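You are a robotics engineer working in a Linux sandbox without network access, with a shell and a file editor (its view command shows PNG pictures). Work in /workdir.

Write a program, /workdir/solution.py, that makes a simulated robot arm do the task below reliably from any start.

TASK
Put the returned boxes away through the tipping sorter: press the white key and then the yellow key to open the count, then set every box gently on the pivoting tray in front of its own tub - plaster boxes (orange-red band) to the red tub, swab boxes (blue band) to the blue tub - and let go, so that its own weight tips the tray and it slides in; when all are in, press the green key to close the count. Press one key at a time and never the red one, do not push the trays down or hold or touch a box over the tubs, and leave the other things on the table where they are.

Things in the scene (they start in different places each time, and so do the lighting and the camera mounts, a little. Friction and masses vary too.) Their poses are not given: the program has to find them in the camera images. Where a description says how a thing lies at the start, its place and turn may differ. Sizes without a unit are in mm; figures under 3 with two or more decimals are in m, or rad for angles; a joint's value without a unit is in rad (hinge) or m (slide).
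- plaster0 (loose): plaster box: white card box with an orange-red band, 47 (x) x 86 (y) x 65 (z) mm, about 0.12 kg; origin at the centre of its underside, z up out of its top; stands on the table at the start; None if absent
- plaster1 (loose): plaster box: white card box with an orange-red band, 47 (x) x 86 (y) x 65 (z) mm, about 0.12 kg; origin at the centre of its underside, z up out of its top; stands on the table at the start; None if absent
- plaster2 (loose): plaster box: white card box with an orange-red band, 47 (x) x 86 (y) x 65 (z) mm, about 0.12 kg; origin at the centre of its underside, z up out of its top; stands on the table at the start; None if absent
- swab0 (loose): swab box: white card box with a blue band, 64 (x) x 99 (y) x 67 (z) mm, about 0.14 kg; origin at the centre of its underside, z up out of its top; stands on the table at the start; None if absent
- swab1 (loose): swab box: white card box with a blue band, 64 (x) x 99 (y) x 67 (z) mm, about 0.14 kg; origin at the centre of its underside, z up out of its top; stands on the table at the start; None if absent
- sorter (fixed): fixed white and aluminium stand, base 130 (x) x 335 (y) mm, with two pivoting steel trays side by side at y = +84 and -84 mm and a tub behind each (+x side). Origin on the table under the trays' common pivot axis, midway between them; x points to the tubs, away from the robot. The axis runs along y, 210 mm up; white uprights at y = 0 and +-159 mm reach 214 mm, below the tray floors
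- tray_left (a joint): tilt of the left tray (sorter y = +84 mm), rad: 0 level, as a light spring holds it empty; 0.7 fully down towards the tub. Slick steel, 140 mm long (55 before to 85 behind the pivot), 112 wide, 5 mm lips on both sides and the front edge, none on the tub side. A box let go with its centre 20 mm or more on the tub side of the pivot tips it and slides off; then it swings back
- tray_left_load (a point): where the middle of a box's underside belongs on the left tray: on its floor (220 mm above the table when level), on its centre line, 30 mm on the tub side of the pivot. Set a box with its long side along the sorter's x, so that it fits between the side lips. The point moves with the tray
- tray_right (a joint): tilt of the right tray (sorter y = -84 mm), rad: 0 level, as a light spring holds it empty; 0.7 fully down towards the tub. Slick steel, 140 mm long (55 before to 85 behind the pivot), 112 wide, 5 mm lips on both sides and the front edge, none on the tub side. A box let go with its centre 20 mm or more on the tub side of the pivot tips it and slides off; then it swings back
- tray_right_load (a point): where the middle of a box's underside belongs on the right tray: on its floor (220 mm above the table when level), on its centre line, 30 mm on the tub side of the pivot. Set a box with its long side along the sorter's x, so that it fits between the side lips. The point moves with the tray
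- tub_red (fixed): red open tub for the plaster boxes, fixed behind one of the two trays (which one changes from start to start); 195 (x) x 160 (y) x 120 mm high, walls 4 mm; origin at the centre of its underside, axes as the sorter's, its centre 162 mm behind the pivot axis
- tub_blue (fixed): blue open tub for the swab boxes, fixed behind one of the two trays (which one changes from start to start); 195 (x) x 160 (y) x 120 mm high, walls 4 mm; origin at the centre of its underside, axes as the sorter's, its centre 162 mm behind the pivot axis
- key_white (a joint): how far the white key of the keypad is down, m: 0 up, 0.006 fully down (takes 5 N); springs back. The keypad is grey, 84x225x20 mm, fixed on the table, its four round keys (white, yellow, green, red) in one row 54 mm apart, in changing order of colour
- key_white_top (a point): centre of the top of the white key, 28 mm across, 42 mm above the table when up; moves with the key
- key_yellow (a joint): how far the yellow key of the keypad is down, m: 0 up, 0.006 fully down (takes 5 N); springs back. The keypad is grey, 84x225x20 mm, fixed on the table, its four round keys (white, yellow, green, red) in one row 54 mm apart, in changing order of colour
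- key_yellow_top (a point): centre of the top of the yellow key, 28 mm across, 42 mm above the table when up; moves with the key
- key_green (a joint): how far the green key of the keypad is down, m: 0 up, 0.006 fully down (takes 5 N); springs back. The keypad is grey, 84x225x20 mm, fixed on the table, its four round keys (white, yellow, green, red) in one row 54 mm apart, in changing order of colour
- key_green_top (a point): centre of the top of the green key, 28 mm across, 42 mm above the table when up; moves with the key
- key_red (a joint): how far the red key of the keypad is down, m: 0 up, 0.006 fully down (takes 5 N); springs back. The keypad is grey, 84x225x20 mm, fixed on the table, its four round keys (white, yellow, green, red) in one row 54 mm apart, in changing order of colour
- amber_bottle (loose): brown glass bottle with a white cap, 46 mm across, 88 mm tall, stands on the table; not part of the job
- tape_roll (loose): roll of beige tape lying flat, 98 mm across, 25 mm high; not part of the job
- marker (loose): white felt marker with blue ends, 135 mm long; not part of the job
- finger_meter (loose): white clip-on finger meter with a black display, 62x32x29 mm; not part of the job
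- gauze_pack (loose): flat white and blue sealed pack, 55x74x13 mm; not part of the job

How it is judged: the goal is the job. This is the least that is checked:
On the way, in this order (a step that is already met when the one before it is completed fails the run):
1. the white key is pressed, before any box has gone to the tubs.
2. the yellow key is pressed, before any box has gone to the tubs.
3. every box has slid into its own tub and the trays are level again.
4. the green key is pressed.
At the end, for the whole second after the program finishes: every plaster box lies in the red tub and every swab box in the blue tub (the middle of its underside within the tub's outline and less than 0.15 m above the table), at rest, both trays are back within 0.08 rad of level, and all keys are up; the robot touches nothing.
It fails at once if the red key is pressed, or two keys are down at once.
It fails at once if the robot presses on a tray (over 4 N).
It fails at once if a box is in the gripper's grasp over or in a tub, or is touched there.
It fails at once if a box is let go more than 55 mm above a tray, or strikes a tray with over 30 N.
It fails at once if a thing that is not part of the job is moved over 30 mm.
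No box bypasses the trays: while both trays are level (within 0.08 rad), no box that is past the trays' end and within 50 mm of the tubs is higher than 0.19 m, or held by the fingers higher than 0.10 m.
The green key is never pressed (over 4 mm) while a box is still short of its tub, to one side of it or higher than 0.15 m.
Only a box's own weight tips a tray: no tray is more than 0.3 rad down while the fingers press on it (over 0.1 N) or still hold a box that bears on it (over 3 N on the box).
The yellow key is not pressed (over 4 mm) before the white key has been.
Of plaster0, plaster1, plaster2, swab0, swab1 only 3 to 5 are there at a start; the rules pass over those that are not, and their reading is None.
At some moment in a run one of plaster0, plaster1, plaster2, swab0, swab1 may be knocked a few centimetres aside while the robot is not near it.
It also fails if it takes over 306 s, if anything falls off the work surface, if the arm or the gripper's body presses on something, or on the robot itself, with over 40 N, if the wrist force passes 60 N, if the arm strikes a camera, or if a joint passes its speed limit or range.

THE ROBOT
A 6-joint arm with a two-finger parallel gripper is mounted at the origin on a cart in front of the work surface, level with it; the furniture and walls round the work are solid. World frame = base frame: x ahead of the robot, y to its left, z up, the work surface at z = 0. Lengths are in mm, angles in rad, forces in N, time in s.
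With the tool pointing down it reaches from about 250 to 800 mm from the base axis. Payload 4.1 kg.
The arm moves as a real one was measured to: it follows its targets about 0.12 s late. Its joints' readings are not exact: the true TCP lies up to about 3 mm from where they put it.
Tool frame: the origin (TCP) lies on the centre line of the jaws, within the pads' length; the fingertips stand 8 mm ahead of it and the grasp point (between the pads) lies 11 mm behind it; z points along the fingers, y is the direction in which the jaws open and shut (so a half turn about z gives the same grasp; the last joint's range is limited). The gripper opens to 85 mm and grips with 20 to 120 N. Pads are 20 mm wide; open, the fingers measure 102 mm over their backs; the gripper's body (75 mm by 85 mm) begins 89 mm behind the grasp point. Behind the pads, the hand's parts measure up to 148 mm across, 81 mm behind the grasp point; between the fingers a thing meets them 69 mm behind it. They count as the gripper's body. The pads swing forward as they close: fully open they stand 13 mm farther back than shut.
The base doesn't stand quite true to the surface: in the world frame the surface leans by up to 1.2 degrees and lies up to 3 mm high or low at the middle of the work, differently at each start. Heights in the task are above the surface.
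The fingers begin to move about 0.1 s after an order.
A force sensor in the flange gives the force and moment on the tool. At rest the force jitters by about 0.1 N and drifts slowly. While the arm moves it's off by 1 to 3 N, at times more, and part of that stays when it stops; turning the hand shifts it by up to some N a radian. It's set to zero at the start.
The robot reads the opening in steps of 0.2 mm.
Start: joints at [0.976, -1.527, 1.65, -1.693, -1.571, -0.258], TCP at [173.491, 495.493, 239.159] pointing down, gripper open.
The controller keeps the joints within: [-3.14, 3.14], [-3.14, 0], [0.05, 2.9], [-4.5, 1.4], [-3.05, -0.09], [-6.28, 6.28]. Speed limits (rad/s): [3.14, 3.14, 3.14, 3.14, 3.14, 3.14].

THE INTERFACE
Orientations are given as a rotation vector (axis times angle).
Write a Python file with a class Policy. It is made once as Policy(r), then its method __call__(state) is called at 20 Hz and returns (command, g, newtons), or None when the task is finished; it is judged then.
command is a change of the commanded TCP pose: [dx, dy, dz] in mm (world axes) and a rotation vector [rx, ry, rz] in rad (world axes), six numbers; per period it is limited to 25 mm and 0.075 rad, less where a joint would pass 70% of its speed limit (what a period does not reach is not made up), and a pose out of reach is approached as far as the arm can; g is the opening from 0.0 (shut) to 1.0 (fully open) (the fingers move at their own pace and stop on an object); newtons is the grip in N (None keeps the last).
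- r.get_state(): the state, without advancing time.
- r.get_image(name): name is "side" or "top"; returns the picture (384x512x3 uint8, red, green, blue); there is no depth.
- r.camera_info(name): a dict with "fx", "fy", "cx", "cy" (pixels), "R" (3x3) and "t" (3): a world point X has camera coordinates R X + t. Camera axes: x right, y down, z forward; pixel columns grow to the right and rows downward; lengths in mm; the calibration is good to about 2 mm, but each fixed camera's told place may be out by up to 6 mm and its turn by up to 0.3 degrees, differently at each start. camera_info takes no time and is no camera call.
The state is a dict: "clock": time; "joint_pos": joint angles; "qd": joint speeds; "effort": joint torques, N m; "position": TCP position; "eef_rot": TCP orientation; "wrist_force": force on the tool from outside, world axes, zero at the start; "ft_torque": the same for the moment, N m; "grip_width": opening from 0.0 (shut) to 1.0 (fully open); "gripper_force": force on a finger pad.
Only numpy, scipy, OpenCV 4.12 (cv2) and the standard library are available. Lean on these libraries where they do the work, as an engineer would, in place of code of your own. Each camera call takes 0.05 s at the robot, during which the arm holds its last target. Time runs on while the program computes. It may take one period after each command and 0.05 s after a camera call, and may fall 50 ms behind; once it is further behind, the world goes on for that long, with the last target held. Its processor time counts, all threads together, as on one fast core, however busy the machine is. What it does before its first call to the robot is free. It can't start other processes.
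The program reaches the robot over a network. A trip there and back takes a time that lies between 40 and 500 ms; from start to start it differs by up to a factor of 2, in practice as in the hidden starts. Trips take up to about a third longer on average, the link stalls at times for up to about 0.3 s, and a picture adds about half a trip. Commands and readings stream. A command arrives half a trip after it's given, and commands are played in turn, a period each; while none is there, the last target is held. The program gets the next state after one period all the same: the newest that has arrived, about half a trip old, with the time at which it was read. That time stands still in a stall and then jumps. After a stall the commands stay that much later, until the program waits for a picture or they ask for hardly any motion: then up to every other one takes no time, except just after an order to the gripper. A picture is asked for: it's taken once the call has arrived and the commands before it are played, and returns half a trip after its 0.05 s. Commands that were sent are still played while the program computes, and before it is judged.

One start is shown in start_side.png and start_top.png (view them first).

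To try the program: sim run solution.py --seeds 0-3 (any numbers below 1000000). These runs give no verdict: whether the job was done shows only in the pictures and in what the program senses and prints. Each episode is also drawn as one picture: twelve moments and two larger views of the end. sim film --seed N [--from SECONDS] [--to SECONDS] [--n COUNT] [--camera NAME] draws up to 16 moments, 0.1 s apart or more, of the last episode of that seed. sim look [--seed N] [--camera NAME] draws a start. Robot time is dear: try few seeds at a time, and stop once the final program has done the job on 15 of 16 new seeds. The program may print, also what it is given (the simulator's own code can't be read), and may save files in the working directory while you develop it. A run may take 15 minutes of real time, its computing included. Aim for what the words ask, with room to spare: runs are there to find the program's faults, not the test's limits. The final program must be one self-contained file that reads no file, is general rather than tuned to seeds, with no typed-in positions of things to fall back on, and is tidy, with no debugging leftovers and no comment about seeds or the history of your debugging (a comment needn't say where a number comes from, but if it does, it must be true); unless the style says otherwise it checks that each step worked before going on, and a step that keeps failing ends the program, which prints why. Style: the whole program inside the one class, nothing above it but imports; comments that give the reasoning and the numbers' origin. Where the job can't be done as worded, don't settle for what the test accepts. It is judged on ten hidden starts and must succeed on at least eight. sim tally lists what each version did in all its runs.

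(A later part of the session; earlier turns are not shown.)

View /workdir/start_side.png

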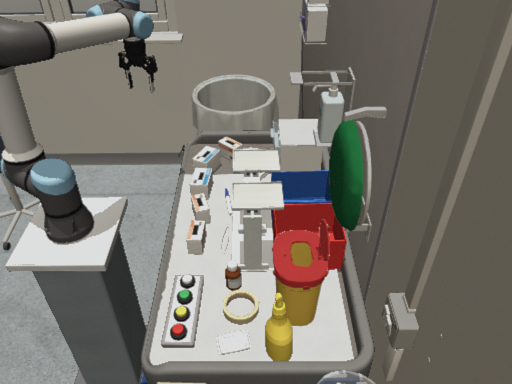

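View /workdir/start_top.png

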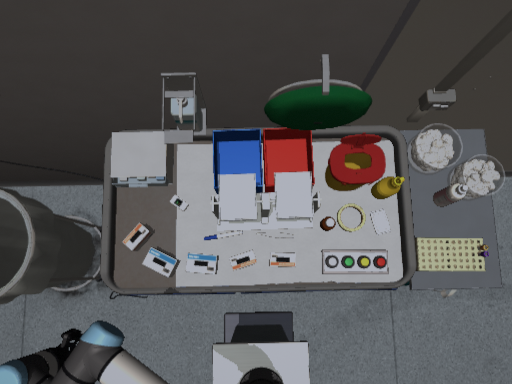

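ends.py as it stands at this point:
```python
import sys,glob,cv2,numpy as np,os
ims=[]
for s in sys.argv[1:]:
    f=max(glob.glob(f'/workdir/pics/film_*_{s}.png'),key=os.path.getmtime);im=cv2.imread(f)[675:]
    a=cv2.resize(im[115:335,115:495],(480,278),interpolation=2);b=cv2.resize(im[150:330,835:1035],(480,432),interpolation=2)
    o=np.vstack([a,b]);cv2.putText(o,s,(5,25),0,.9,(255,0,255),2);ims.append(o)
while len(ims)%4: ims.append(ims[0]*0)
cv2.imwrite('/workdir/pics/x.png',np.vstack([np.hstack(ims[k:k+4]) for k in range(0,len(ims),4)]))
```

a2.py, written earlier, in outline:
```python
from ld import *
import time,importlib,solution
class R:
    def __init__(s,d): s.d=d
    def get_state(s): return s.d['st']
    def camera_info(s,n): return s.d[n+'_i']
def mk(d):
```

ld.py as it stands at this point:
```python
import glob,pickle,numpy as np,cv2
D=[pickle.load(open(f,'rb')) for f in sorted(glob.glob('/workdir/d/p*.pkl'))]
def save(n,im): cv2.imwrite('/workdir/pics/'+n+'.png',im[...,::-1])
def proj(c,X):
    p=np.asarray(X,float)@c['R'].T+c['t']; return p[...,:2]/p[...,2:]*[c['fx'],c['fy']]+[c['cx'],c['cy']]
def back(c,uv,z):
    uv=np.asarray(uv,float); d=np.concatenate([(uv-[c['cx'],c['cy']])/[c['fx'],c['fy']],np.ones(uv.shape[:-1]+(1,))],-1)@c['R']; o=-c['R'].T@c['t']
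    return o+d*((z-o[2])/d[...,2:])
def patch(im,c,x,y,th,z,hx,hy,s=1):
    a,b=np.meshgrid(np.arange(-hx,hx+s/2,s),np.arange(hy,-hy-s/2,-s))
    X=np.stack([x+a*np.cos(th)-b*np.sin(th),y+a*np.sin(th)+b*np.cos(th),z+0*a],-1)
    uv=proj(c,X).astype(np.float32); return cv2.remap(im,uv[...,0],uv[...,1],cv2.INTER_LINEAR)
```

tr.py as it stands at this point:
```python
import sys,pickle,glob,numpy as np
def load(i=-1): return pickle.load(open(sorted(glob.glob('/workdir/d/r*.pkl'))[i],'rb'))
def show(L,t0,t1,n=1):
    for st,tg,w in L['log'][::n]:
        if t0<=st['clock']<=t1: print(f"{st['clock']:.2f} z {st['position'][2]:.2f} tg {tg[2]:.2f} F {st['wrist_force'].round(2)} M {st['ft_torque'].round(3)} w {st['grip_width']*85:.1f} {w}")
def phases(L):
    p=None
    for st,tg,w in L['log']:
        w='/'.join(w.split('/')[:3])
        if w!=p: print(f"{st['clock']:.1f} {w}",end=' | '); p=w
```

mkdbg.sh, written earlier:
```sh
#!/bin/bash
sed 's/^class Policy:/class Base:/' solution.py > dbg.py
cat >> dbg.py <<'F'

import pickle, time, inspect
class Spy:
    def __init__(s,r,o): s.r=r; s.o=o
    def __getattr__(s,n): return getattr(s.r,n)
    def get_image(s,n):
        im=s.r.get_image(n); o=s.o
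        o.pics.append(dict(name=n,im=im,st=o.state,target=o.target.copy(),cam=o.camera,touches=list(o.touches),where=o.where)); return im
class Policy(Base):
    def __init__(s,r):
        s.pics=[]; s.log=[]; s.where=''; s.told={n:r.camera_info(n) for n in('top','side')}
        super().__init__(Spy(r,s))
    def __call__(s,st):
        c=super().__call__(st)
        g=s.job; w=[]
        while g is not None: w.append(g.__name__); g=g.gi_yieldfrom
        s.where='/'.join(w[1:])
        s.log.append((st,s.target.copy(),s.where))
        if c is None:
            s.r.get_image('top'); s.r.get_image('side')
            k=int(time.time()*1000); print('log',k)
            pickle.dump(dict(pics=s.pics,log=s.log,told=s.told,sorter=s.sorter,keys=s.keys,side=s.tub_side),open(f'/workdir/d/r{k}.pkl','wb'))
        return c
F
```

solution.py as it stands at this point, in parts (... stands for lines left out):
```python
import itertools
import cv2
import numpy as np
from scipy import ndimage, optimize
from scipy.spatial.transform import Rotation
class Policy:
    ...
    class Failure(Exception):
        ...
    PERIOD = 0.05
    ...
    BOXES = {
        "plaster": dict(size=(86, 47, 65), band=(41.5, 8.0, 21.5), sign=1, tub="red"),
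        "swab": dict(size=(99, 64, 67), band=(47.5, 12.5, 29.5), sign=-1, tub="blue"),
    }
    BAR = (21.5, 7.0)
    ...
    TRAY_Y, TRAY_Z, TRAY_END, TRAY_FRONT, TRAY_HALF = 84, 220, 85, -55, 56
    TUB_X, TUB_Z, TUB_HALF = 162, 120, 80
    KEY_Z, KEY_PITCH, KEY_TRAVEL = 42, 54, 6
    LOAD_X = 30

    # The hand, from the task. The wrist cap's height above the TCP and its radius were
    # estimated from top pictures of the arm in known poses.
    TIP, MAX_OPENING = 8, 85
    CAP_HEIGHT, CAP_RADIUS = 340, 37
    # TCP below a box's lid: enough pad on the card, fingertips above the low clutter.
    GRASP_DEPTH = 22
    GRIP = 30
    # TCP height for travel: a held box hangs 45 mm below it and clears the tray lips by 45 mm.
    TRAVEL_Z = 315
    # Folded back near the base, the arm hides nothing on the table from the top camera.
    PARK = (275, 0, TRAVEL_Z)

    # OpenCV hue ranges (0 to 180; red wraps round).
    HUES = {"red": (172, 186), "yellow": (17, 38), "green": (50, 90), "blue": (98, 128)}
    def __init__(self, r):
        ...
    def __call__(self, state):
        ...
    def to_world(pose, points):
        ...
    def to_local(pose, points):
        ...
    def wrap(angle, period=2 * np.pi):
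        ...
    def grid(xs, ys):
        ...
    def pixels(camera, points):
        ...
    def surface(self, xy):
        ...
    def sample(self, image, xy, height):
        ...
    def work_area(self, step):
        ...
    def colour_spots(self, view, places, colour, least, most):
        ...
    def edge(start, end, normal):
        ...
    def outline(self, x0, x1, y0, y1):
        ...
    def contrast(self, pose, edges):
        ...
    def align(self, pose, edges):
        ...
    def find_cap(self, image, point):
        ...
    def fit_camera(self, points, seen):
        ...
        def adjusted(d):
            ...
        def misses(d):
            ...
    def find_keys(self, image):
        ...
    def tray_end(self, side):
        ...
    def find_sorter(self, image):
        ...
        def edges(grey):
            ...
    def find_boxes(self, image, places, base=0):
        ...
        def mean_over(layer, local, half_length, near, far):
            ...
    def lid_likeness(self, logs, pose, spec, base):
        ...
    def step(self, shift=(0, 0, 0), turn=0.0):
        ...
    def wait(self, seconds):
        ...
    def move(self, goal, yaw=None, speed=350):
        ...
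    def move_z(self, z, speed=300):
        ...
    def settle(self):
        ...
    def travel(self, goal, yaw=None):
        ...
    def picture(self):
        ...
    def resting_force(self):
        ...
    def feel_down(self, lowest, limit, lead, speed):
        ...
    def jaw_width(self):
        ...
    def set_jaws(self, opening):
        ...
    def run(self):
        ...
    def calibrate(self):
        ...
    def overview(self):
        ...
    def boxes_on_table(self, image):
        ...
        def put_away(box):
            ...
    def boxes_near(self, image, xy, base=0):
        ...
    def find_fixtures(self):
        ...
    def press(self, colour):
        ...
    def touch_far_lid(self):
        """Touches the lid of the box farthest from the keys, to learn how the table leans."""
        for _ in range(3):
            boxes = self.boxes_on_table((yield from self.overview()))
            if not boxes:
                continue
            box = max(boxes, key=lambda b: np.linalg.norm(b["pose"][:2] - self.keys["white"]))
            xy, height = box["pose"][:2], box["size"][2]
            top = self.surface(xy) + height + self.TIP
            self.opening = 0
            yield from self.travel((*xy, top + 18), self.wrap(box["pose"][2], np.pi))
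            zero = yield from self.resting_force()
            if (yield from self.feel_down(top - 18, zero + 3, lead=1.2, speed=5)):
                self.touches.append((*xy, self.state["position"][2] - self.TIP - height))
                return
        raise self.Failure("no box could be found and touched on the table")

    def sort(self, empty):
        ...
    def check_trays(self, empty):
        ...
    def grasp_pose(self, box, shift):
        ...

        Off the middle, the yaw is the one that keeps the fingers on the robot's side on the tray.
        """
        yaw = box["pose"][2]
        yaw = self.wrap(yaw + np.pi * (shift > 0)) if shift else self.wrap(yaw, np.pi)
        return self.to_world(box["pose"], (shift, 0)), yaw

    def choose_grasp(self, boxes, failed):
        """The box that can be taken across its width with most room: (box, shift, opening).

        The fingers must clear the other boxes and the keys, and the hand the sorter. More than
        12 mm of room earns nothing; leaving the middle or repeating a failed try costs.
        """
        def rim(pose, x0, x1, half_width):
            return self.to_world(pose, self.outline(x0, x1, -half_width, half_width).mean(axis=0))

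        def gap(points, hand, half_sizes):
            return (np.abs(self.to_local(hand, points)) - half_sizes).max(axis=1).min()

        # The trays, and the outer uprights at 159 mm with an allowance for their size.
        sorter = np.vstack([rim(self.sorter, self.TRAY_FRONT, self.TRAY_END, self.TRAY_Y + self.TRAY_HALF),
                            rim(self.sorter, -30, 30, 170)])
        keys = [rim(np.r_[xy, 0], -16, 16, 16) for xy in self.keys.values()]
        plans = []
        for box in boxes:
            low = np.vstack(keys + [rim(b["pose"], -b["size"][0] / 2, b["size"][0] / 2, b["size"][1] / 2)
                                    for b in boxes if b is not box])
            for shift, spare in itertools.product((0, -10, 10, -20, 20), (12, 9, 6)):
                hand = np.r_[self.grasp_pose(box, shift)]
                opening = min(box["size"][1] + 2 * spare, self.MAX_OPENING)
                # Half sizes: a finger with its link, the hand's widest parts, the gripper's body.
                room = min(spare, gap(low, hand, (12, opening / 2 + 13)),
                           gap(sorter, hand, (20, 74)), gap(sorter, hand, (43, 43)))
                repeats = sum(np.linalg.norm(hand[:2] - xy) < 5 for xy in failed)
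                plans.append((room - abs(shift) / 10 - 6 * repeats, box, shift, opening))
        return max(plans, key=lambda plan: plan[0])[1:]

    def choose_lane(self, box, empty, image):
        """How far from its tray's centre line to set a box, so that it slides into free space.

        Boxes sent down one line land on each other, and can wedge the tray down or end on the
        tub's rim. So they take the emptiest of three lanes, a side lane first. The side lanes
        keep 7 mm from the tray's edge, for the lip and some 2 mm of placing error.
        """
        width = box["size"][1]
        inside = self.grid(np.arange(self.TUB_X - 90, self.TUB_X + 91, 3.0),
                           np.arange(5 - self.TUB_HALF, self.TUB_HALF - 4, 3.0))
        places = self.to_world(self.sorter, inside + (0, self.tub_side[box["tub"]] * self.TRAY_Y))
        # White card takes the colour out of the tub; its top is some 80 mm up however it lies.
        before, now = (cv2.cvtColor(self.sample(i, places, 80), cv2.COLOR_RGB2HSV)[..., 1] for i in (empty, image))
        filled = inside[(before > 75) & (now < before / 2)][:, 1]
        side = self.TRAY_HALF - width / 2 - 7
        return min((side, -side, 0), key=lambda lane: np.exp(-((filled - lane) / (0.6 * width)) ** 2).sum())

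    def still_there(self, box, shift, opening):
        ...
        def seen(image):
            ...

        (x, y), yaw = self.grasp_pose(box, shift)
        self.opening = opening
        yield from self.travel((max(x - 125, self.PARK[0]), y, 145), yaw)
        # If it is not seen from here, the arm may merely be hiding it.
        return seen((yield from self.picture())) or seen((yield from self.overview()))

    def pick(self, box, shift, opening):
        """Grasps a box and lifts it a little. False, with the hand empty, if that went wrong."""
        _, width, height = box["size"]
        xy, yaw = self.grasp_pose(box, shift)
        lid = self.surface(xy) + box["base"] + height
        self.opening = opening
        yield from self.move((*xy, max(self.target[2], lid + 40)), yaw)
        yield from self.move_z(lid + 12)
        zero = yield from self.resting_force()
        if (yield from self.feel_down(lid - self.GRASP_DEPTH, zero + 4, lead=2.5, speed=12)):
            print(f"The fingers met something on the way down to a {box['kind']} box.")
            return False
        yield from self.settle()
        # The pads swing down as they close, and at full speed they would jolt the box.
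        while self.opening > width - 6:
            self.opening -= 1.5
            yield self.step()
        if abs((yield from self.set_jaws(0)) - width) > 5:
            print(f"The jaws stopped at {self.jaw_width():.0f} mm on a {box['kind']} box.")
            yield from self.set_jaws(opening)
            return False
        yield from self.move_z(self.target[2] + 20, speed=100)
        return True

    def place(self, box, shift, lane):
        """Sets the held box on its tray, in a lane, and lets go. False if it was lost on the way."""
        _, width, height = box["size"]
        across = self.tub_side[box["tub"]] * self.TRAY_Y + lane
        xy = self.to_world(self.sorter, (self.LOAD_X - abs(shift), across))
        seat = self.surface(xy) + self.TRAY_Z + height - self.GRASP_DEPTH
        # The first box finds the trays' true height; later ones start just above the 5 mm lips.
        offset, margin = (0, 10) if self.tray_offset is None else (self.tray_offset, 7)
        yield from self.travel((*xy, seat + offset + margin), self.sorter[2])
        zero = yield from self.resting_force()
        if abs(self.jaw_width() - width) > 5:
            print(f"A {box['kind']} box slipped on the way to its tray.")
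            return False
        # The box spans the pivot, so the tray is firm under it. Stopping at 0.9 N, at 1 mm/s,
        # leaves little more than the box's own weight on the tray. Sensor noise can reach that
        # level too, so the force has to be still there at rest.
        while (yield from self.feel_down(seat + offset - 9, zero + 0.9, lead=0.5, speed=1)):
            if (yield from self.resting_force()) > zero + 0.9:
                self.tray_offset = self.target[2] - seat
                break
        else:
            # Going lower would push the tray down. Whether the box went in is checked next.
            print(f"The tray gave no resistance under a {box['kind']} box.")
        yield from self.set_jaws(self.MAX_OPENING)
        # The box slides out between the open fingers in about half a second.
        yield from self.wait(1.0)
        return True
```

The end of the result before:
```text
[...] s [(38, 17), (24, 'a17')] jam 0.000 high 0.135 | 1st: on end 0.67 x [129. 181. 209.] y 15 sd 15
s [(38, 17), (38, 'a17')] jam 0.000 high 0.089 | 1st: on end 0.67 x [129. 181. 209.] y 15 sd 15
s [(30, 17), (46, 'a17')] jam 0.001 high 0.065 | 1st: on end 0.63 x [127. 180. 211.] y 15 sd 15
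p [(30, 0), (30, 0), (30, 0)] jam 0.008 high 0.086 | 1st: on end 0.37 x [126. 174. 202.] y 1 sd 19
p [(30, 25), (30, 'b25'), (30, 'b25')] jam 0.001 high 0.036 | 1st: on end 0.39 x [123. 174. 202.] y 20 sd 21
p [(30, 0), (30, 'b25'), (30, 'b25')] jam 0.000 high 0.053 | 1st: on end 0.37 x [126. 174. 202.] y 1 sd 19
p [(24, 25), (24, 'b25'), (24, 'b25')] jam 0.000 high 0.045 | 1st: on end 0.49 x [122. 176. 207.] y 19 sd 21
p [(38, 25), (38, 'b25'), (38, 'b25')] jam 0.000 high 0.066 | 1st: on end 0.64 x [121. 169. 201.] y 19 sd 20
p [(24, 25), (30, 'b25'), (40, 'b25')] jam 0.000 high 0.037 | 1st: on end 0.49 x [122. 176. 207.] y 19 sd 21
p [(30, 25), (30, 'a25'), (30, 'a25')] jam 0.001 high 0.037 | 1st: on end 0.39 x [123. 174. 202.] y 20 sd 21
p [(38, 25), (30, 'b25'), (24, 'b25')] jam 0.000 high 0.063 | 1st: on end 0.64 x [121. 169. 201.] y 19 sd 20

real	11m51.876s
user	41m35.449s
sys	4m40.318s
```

```bash
cd /workdir; sed -i 's/return min((side, -side, 0), key/return min((-side, side, 0), key/' solution.py; sed -n '/def sort/,/def check_trays/p' solution.py | head -20; sim run solution.py --seeds 500-507 | grep -v -e drawn -e printed; python3 ends.py 500 501 502 503 504 505 506 507
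```

View /workdir/pics/x.png

```text
    def sort(self, empty):
        """Puts the boxes away one by one and returns how many there were.

        `empty` is the overview with nothing yet on the trays or in the tubs.
        The table is looked at afresh each time, since a box may have been knocked aside.
        """
        count, expected, failed, last_seen = 0, 0, [], []
        while len(failed) < 4:
            image, stranded = yield from self.check_trays(empty)
            if stranded:
                print(f"A {stranded['kind']} box stands too near the pivot; setting it down again.")
                failed.append(stranded["pose"][:2])
                if (yield from self.pick(stranded, 0, self.MAX_OPENING)):
                    yield from self.place(stranded, 0, self.choose_lane(stranded, empty, image))
                continue
            boxes = self.boxes_on_table(image)
            if len(boxes) < expected:
                boxes = self.boxes_on_table((yield from self.overview()))
            if not boxes:
                if expected:
seed 500: ran (172.88 s, 8.13 s of it while the program computed)
  peaks (forces smoothed over 0.04 s; joint_speed as a share of its limit): {'wrist_N': 11.81, 'joint_speed': 0.48}
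    Done at 172 s: 4 boxes put away, count closed.
seed 501: ran (150.72 s, 7.13 s of it while the program computed)
  peaks (forces smoothed over 0.04 s; joint_speed as a share of its limit): {'wrist_N': 12.32, 'joint_speed': 0.52}
    Done at 149 s: 3 boxes put away, count closed.
seed 502: stopped at 122.42 s: the arm or the gripper's body pressed on something with over 40 N (gripper body on tray_right_c3) (122.42 s, 8.02 s of it while the program computed)
  peaks (forces smoothed over 0.04 s; joint_speed as a share of its limit): {'wrist_N': 42.35, 'joint_speed': 0.4}
    A plaster box has moved 40 mm since the last look.
seed 503: ran (176.71 s, 9.35 s of it while the program computed)
  peaks (forces smoothed over 0.04 s; joint_speed as a share of its limit): {'wrist_N': 12.19, 'joint_speed': 0.43}
    Done at 175 s: 4 boxes put away, count closed.
seed 504: ran (200.1 s, 11.12 s of it while the program computed)
  peaks (forces smoothed over 0.04 s; joint_speed as a share of its limit): {'wrist_N': 12.68, 'joint_speed': 0.48}
    Done at 199 s: 5 boxes put away, count closed.
seed 505: ran (177.09 s, 8.62 s of it while the program computed)
  peaks (forces smoothed over 0.04 s; joint_speed as a share of its limit): {'wrist_N': 11.33, 'joint_speed': 0.36}
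    Done at 176 s: 4 boxes put away, count closed.
seed 506: ran (173.63 s, 9.97 s of it while the program computed)
  peaks (forces smoothed over 0.04 s; joint_speed as a share of its limit): {'wrist_N': 12.03, 'joint_speed': 0.38}
    Done at 172 s: 4 boxes put away, count closed.
seed 507: ran (200.32 s, 11.52 s of it while the program computed)
  peaks (forces smoothed over 0.04 s; joint_speed as a share of its limit): {'wrist_N': 12.52, 'joint_speed': 0.5}
    Done at 199 s: 5 boxes put away, count closed.
8 run
```

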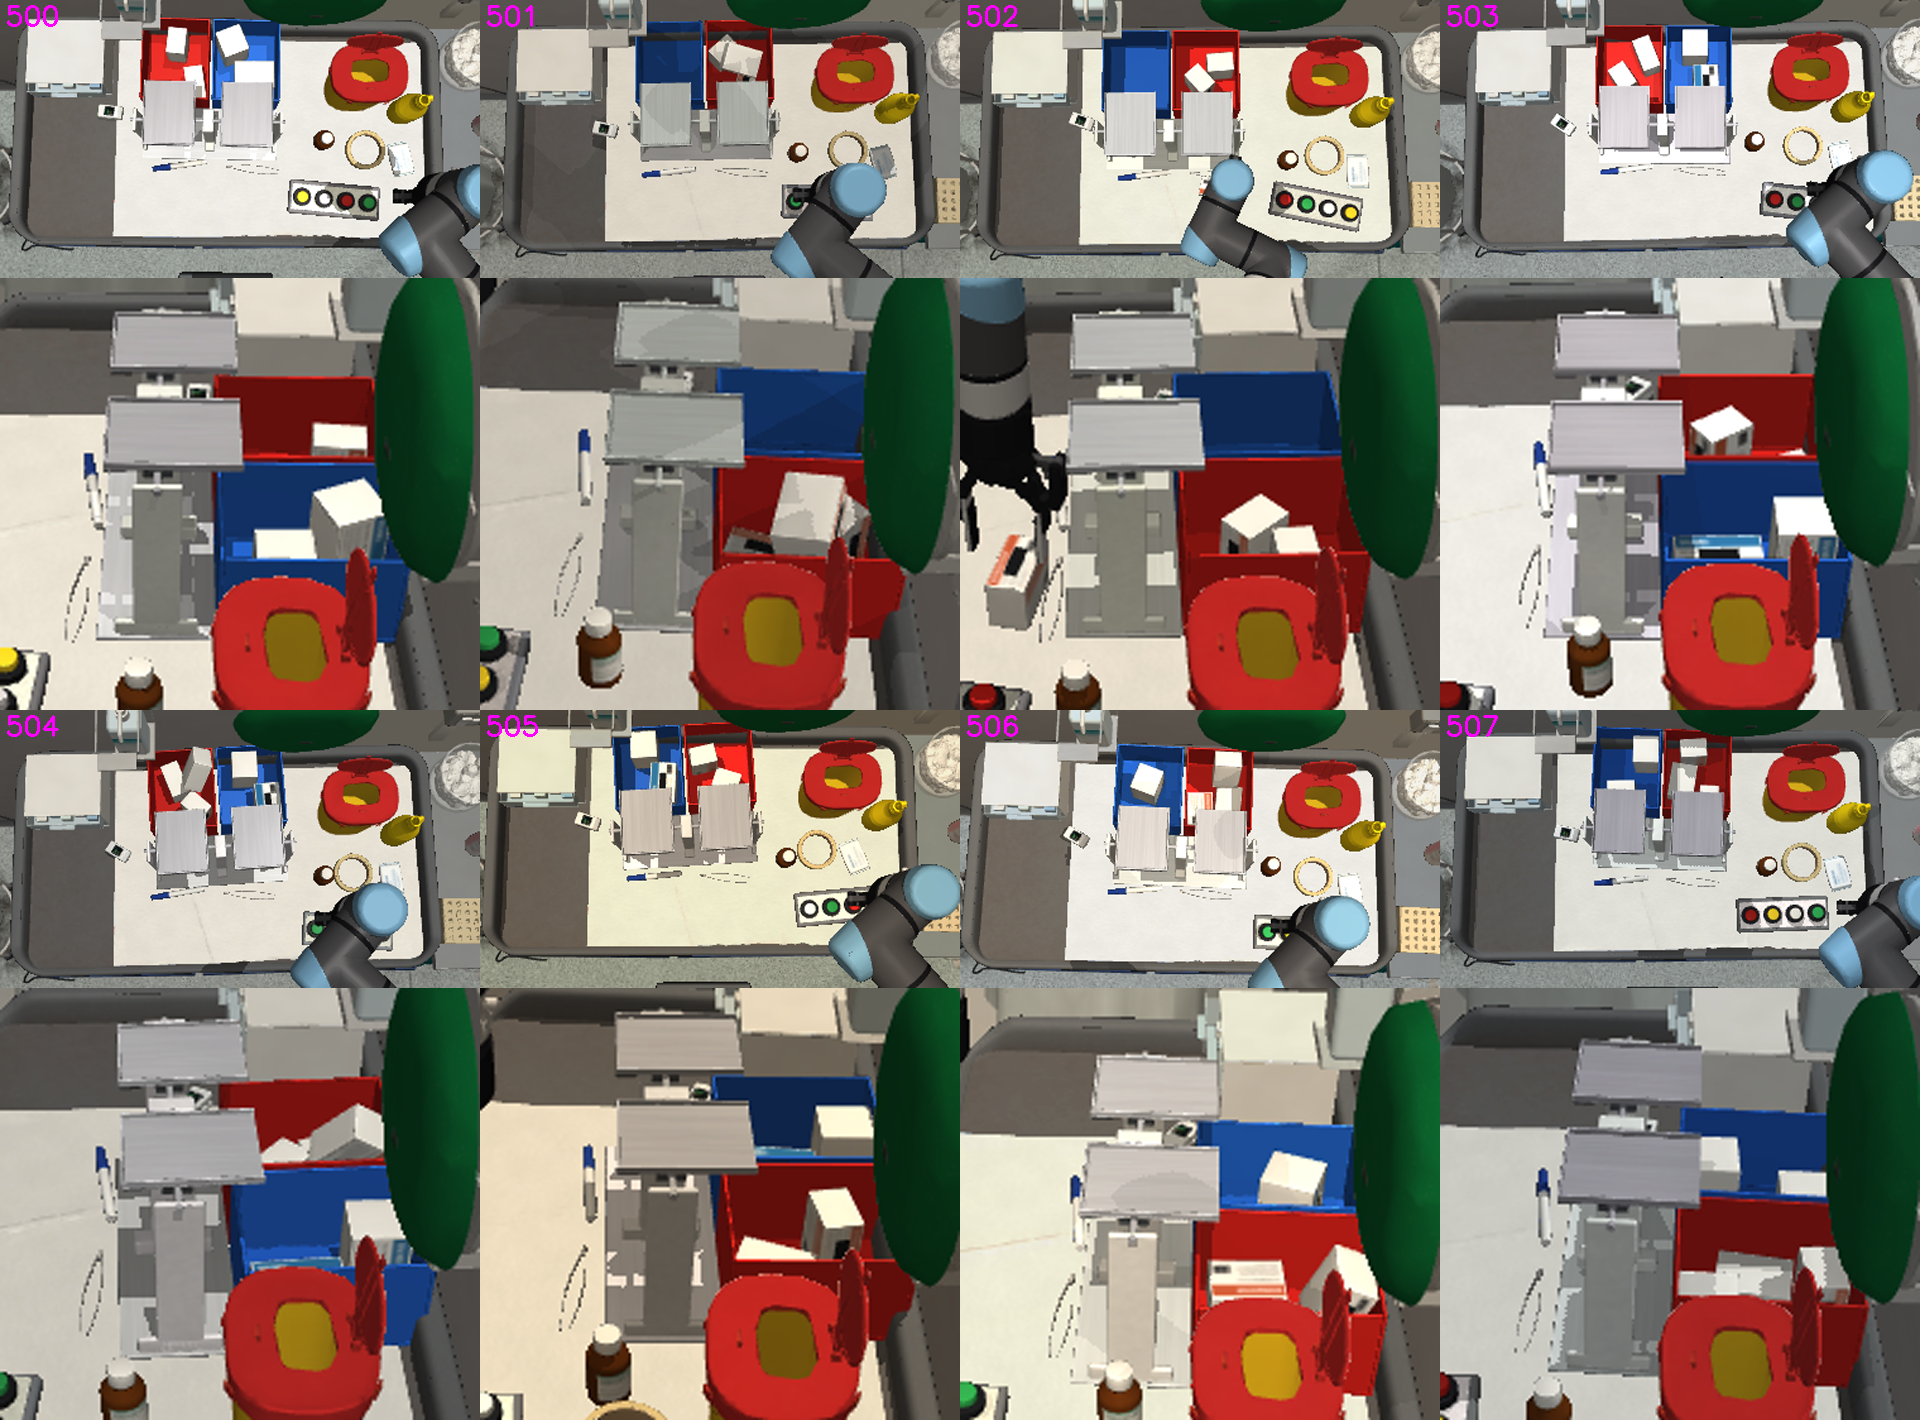

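```bash
cd /workdir; python3 - <<'E'
s=open('solution.py').read()
def rp(a,b):
    global s
    assert s.count(a)==1,a
    s=s.replace(a,b)
rp('''    CAP_HEIGHT, CAP_RADIUS = 340, 37
''','''    CAP_HEIGHT, CAP_RADIUS = 340, 37
    # Half sizes (along the pads, along the jaws' travel) of the finger links at their widest,
    # and of the gripper's body above them.
    KNUCKLES, BODY = (20, 74), (38, 43)
''')
a=s.index('    def choose_grasp('); b=s.index('    def choose_lane(')
s=s[:a]+'''    def rim(self, pose, x0, x1, half_width):
        """World points all round a rectangle given in the frame of a pose."""
        return self.to_world(pose, self.outline(x0, x1, -half_width, half_width).mean(axis=0))

    def gap(self, points, hand, half_sizes):
        """How far the points stay outside a rectangle centred on the hand's pose."""
        return (np.abs(self.to_local(hand, points)) - half_sizes).max(axis=1).min()

    def tray_gap(self, hand, part):
        return self.gap(self.rim(self.sorter, self.TRAY_FRONT, self.TRAY_END, self.TRAY_Y + self.TRAY_HALF),
                        hand, part)

    def sorter_gap(self, hand):
        """Room to the sorter with the hand down at a box, where its knuckles are below the trays."""
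        # The outer uprights stand at 159 mm; the rest is an allowance for their size.
        uprights = self.rim(self.sorter, -30, 30, 168)
        return min(self.tray_gap(hand, self.BODY), self.gap(uprights, hand, self.BODY),
                   self.gap(uprights, hand, self.KNUCKLES))

    def way_in(self, hand):
        """Where the hand can go down and up past the trays: its own place, or one nearer the robot."""
        away = -np.array([np.cos(self.sorter[2]), np.sin(self.sorter[2]), 0])
        while self.tray_gap(hand, self.KNUCKLES) < 15:
            hand = hand + 5 * away
        return hand[:2]

    def choose_grasp(self, boxes, failed):
        """The box that can be taken across its width with most room: (box, shift, opening).

        The fingers must clear the other boxes and the keys, and the hand the sorter. More than
        12 mm of room earns nothing; leaving the middle or repeating a failed try costs. A box
        that has to be drawn out from under the trays comes last, when the way is clear.
        """
        keys = [self.rim(np.r_[xy, 0], -16, 16, 16) for xy in self.keys.values()]
        plans = []
        for box, shift in itertools.product(boxes, (0, -10, 10, -20, 20)):
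            hand = np.r_[self.grasp_pose(box, shift)]
            hand_room = self.sorter_gap(hand)
            if hand_room < 2:
                continue
            low = np.vstack(keys + [self.rim(b["pose"], -b["size"][0] / 2, b["size"][0] / 2, b["size"][1] / 2)
                                    for b in boxes if b is not box])
            repeats = sum(np.linalg.norm(hand[:2] - xy) < 5 for xy in failed)
            drawn_out = self.tray_gap(hand, self.KNUCKLES) < 15
            cost = abs(shift) / 10 + 6 * repeats + 12 * drawn_out
            for spare in (12, 9, 6):
                opening = min(box["size"][1] + 2 * spare, self.MAX_OPENING)
                # A finger and its link take up to 13 mm outside the opening.
                room = min(spare, hand_room, self.gap(low, hand, (12, opening / 2 + 13)))
                plans.append((room - cost, box, shift, opening))
        if not plans:
            raise self.Failure("a box stands too close to the sorter for the hand to reach it")
        return max(plans, key=lambda plan: plan[0])[1:]

'''+s[b:]
a=s.index('    def pick('); b=s.index('    def place(')
s=s[:a]+'''    def pick(self, box, shift, opening):
        """Grasps a box and lifts it to where the way up is clear. False if the hand is empty."""
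        xy, yaw = self.grasp_pose(box, shift)
        entry = xy if box["base"] else self.way_in(np.r_[xy, yaw])
        sideways = np.linalg.norm(entry - xy) > 1
        lid = self.surface(xy) + box["base"] + box["size"][2]
        # This low, the fingertips clear the lid and the knuckles pass under the trays.
        above = lid + 12
        self.opening = opening
        yield from self.move((*entry, max(self.target[2], lid + 40)), yaw)
        yield from self.move_z(above)
        if sideways:
            yield from self.move((*xy, above), speed=60)
        held = yield from self.grasp(box, lid - self.GRASP_DEPTH)
        yield from self.move_z(above, speed=100)
        if sideways:
            yield from self.move((*entry, above), speed=100)
        return held

    def grasp(self, box, z):
        """Feels the open fingers down to z and closes them; True if they hold the box's width."""
        width, opening = box["size"][1], self.opening
        zero = yield from self.resting_force()
        if (yield from self.feel_down(z, zero + 4, lead=2.5, speed=12)):
            print(f"The fingers met something on the way down to a {box['kind']} box.")
            return False
        yield from self.settle()
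        # The pads swing down as they close, and at full speed they would jolt the box.
        while self.opening > width - 6:
            self.opening -= 1.5
            yield self.step()
        if abs((yield from self.set_jaws(0)) - width) > 5:
            print(f"The jaws stopped at {self.jaw_width():.0f} mm on a {box['kind']} box.")
            yield from self.set_jaws(opening)
            return False
        return True

'''+s[b:]
rp('''            boxes = self.boxes_on_table((yield from self.overview()))
            if not boxes:
                continue
            box = max(boxes, key=lambda b: np.linalg.norm(b["pose"][:2] - self.keys["white"]))
            xy, height = box["pose"][:2], box["size"][2]
''','''            boxes = self.boxes_on_table((yield from self.overview()))
            # The hand comes straight down here, so all of it has to clear the sorter.
            hands = [(np.r_[box["pose"][:2], yaw], box["size"][2]) for box in boxes for yaw in (0, np.pi / 2)]
            hands = [(hand, height) for hand, height in hands
                     if min(self.sorter_gap(hand), self.tray_gap(hand, self.KNUCKLES)) > 15]
            if not hands:
                continue
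            hand, height = max(hands, key=lambda h: np.linalg.norm(h[0][:2] - self.keys["white"]))
            xy = hand[:2]
''')
rp('''self.travel((*xy, top + 18), self.wrap(box["pose"][2], np.pi))''','''self.travel((*xy, top + 18), hand[2])''')
open('solution.py','w').write(s)
E
python3 - <<'E'
from a2 import *
from ld import D
g=np.random.default_rng(0);n=0;bad=0;dr=0;m=[]
for d in D[::2]:
    P=mk(d);P.sorter=P.find_sorter(d['top'])[0];P.keys=P.find_keys(d['top']);B=P.boxes_on_table(d['top'])
    for b in B:
        m.append(P.tray_gap(np.r_[P.grasp_pose(b,0)],P.KNUCKLES))
        for t in range(6):
            a=g.uniform(0,6.28);c=dict(b,pose=b['pose']+np.r_[g.uniform(35,70)*np.array([np.cos(a),np.sin(a)]),0]);n+=1
            try: _,sh,_=P.choose_grasp([c],[]);dr+=P.tray_gap(np.r_[P.grasp_pose(c,sh)],P.KNUCKLES)<15
            except P.Failure: bad+=1
print(n,'unreachable',bad,'drawn out',dr,'unknocked gaps',np.sort(m)[:6].round())
E
./mkdbg.sh; sim run dbg.py --seeds 502 | grep -v -e drawn -e printed; python3 rep.py 1; python3 -c "
from tr import *
L=load();g=[e for e in L['log'] if e[2].startswith('sort/pick')];t=g[-1][0]['clock']
for st,tg,w in L['log'][::4]:
    if t-10.5<st['clock']<t+1.5: print(round(st['clock'],1),st['position'].round(),st['wrist_force'].round(1),w)"
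```

```text
540 unreachable 4 drawn out 58 unknocked gaps [21. 22. 24. 25. 25. 25.]
seed 502: stopped at 121.28 s: the arm or the gripper's body pressed on something with over 40 N (gripper body on tray_right_c4) (121.28 s, 6.82 s of it while the program computed)
  peaks (forces smoothed over 0.04 s; joint_speed as a share of its limit): {'wrist_N': 42.15, 'joint_speed': 0.39}
    A plaster box has moved 40 mm since the last look.
1 run
d/r1799225506534.pkl
T 193 sorter [606.55  47.92   0.  ] touch [4.8 4.5 6.6 4.7]
   press 15s F12.8 d15.5 | touch_far_lid 31s F1.3 d12.8 | pick 50s F8.9 d33.2 w46 | place 58s F2.1 d10.3 | pick 79s F7.5 d33.2 w46 | place 87s F2.4 d7.1 | pick 106s F6.7 d33.2 w46 | place 113s F2.2 d6.7 | pick 133s F6.5 d33.3 w62 | place 141s F2.2 d7.4 | pick 161s F6.9 d33.4 w62 | place 169s F1.9 d5.1 | press 182s F12.0 d11.8
   cap [[-0.4, 0.0], [0.2, -0.0], [0.4, 0.1], [-0.8, -0.0], [-0.1, -0.2], [0.5, 0.2], [-0.1, -0.0], [0.1, -0.0]] dcam [ 2.1  1.4 -2.8]
158.2 [276.   2. 315.] [ 3.5 -5.6  0.5] sort/still_there/travel/move
158.4 [282.  17. 315.] [ 3.1 -6.4 -0.1] sort/still_there/travel/move
158.6 [295.  47. 315.] [ 3.7 -7.3 -0.3] sort/still_there/travel/move
158.8 [313.  90. 315.] [ 3.2 -6.3  0.3] sort/still_there/travel/move
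159.0 [334. 141. 315.] [ 3.3 -9.2 -0.3] sort/still_there/travel/move
159.2 [356. 193. 315.] [ 2.5 -8.   1.1] sort/still_there/travel/move
159.4 [378. 247. 315.] [ 2.5 -8.4 -1.2] sort/still_there/travel/move
159.6 [397. 292. 315.] [ 1.3 -8.9 -0.1] sort/still_there/travel/move
159.8 [410. 325. 315.] [ 1.5 -9.5  0.2] sort/still_there/travel/move
160.0 [418. 344. 315.] [ 1.3 -9.3 -1. ] sort/still_there/travel/move_z/move
160.2 [420. 348. 310.] [  1. -10.   1.] sort/still_there/travel/move_z/move
160.4 [420. 348. 277.] [ 0.8 -9.7  0.4] sort/still_there/travel/move_z/move
160.6 [420. 348. 221.] [ 1.8 -9.7  0.5] sort/still_there/travel/move_z/move
160.8 [420. 348. 170.] [  2.  -10.2  -0.1] sort/still_there/travel/move_z/move
161.0 [419. 348. 147.] [  0.4 -10.   -0.2] sort/still_there/picture/settle
161.5 [420. 348. 145.] [  0.6 -10.1  -0.1] sort/pick/move
161.7 [428. 348. 145.] [ -0.8 -10.2  -0.5] sort/pick/move
161.9 [476. 348. 145.] [  0.1 -11.    0.9] sort/pick/move
162.1 [530. 348. 145.] [  1.6 -10.3  -0.3] sort/pick/move_z/move
162.3 [544. 348. 137.] [  2.4 -10.3   2. ] sort/pick/move_z/move
162.5 [545. 348.  99.] [  0.6 -10.    0.6] sort/pick/resting_force/settle
162.7 [545. 348.  85.] [  0.6 -10.2  -0.4] sort/pick/resting_force/settle
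162.9 [545. 348.  84.] [ 0.9 -9.8  0.1] sort/pick/resting_force
163.1 [545. 348.  84.] [ 0.8 -9.9  0.3] sort/pick/feel_down
163.3 [545. 348.  83.] [ 0.8 -9.8  0.2] sort/pick/feel_down
163.5 [545. 348.  81.] [ 0.6 -9.9  0. ] sort/pick/feel_down
163.7 [545. 348.  78.] [ 1.  -9.7  0.3] sort/pick/feel_down
163.9 [545. 348.  76.] [ 1.  -9.8  0. ] sort/pick/feel_down
164.1 [545. 348.  74.] [  0.6 -10.    0.1] sort/pick/feel_down
164.3 [545. 348.  71.] [  1.5 -10.   -0.2] sort/pick/feel_down
164.5 [545. 348.  69.] [  1.3 -10.2   0.2] sort/pick/feel_down
164.7 [545. 348.  67.] [ 1.  -9.7  0.1] sort/pick/feel_down
164.9 [545. 348.  65.] [  0.9 -10.1  -0.1] sort/pick/feel_down
165.1 [545. 348.  62.] [  0.9 -10.    0.3] sort/pick/feel_down
165.3 [545. 348.  60.] [ 1.4 -9.6  0. ] sort/pick/feel_down
165.5 [545. 348.  58.] [  1.4 -10.    0.4] sort/pick/feel_down
165.7 [545. 348.  56.] [  0.8 -10.1  -0.3] sort/pick/feel_down
165.9 [545. 348.  53.] [  1.1 -10.2   0.5] sort/pick/feel_down
166.1 [545. 348.  51.] [  0.7 -10.4   0.1] sort/pick/feel_down
166.3 [545. 348.  50.] [  0.8 -10.4  -0.3] sort/pick
166.5 [545. 348.  50.] [  0.7 -10.4  -0.4] sort/pick
166.7 [545. 348.  50.] [  0.7 -10.1  -0.4] sort/pick
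166.9 [545. 348.  50.] [  0.9 -10.2  -0.5] sort/pick
167.1 [545. 348.  51.] [  0.3 -10.2   6. ] sort/pick/set_jaws
167.3 [545. 348.  51.] [  0.2 -10.2   5.6] sort/pick/set_jaws
167.5 [545. 348.  51.] [  0.4 -10.5   5.6] sort/pick/set_jaws
167.7 [545. 348.  51.] [  0.2 -10.5   5.8] sort/pick/set_jaws
167.9 [545. 348.  51.] [  0.1 -10.3   5.6] sort/pick/set_jaws
168.1 [545. 348.  51.] [  0.3 -10.4   5.7] sort/pick/set_jaws
168.3 [545. 348.  51.] [  0.6 -10.2   5.4] sort/pick/set_jaws
168.5 [545. 348.  51.] [ 1.9 -9.9  1. ] sort/pick/move_z/move
168.7 [544. 348.  58.] [ 0.3 -9.6 -2.5] sort/pick/move_z/move
168.9 [545. 348.  69.] [ 1.  -9.9 -1.7] sort/place/travel/move_z/move
169.1 [544. 348.  81.] [ 1.3 -9.6 -3.4] sort/place/travel/move_z/move
169.3 [545. 348. 117.] [  0.9 -10.7  -3.5] sort/place/travel/move_z/move
169.5 [545. 348. 169.] [ -0.  -10.7  -2.6] sort/place/travel/move_z/move
169.7 [545. 348. 227.] [  0.2 -10.4  -3. ] sort/place/travel/move_z/move
169.9 [545. 348. 277.] [  0.5 -10.4  -1.2] sort/place/travel/move_z/move
170.1 [545. 348. 308.] [ 1.1 -9.9 -0.8] sort/place/travel/move
```

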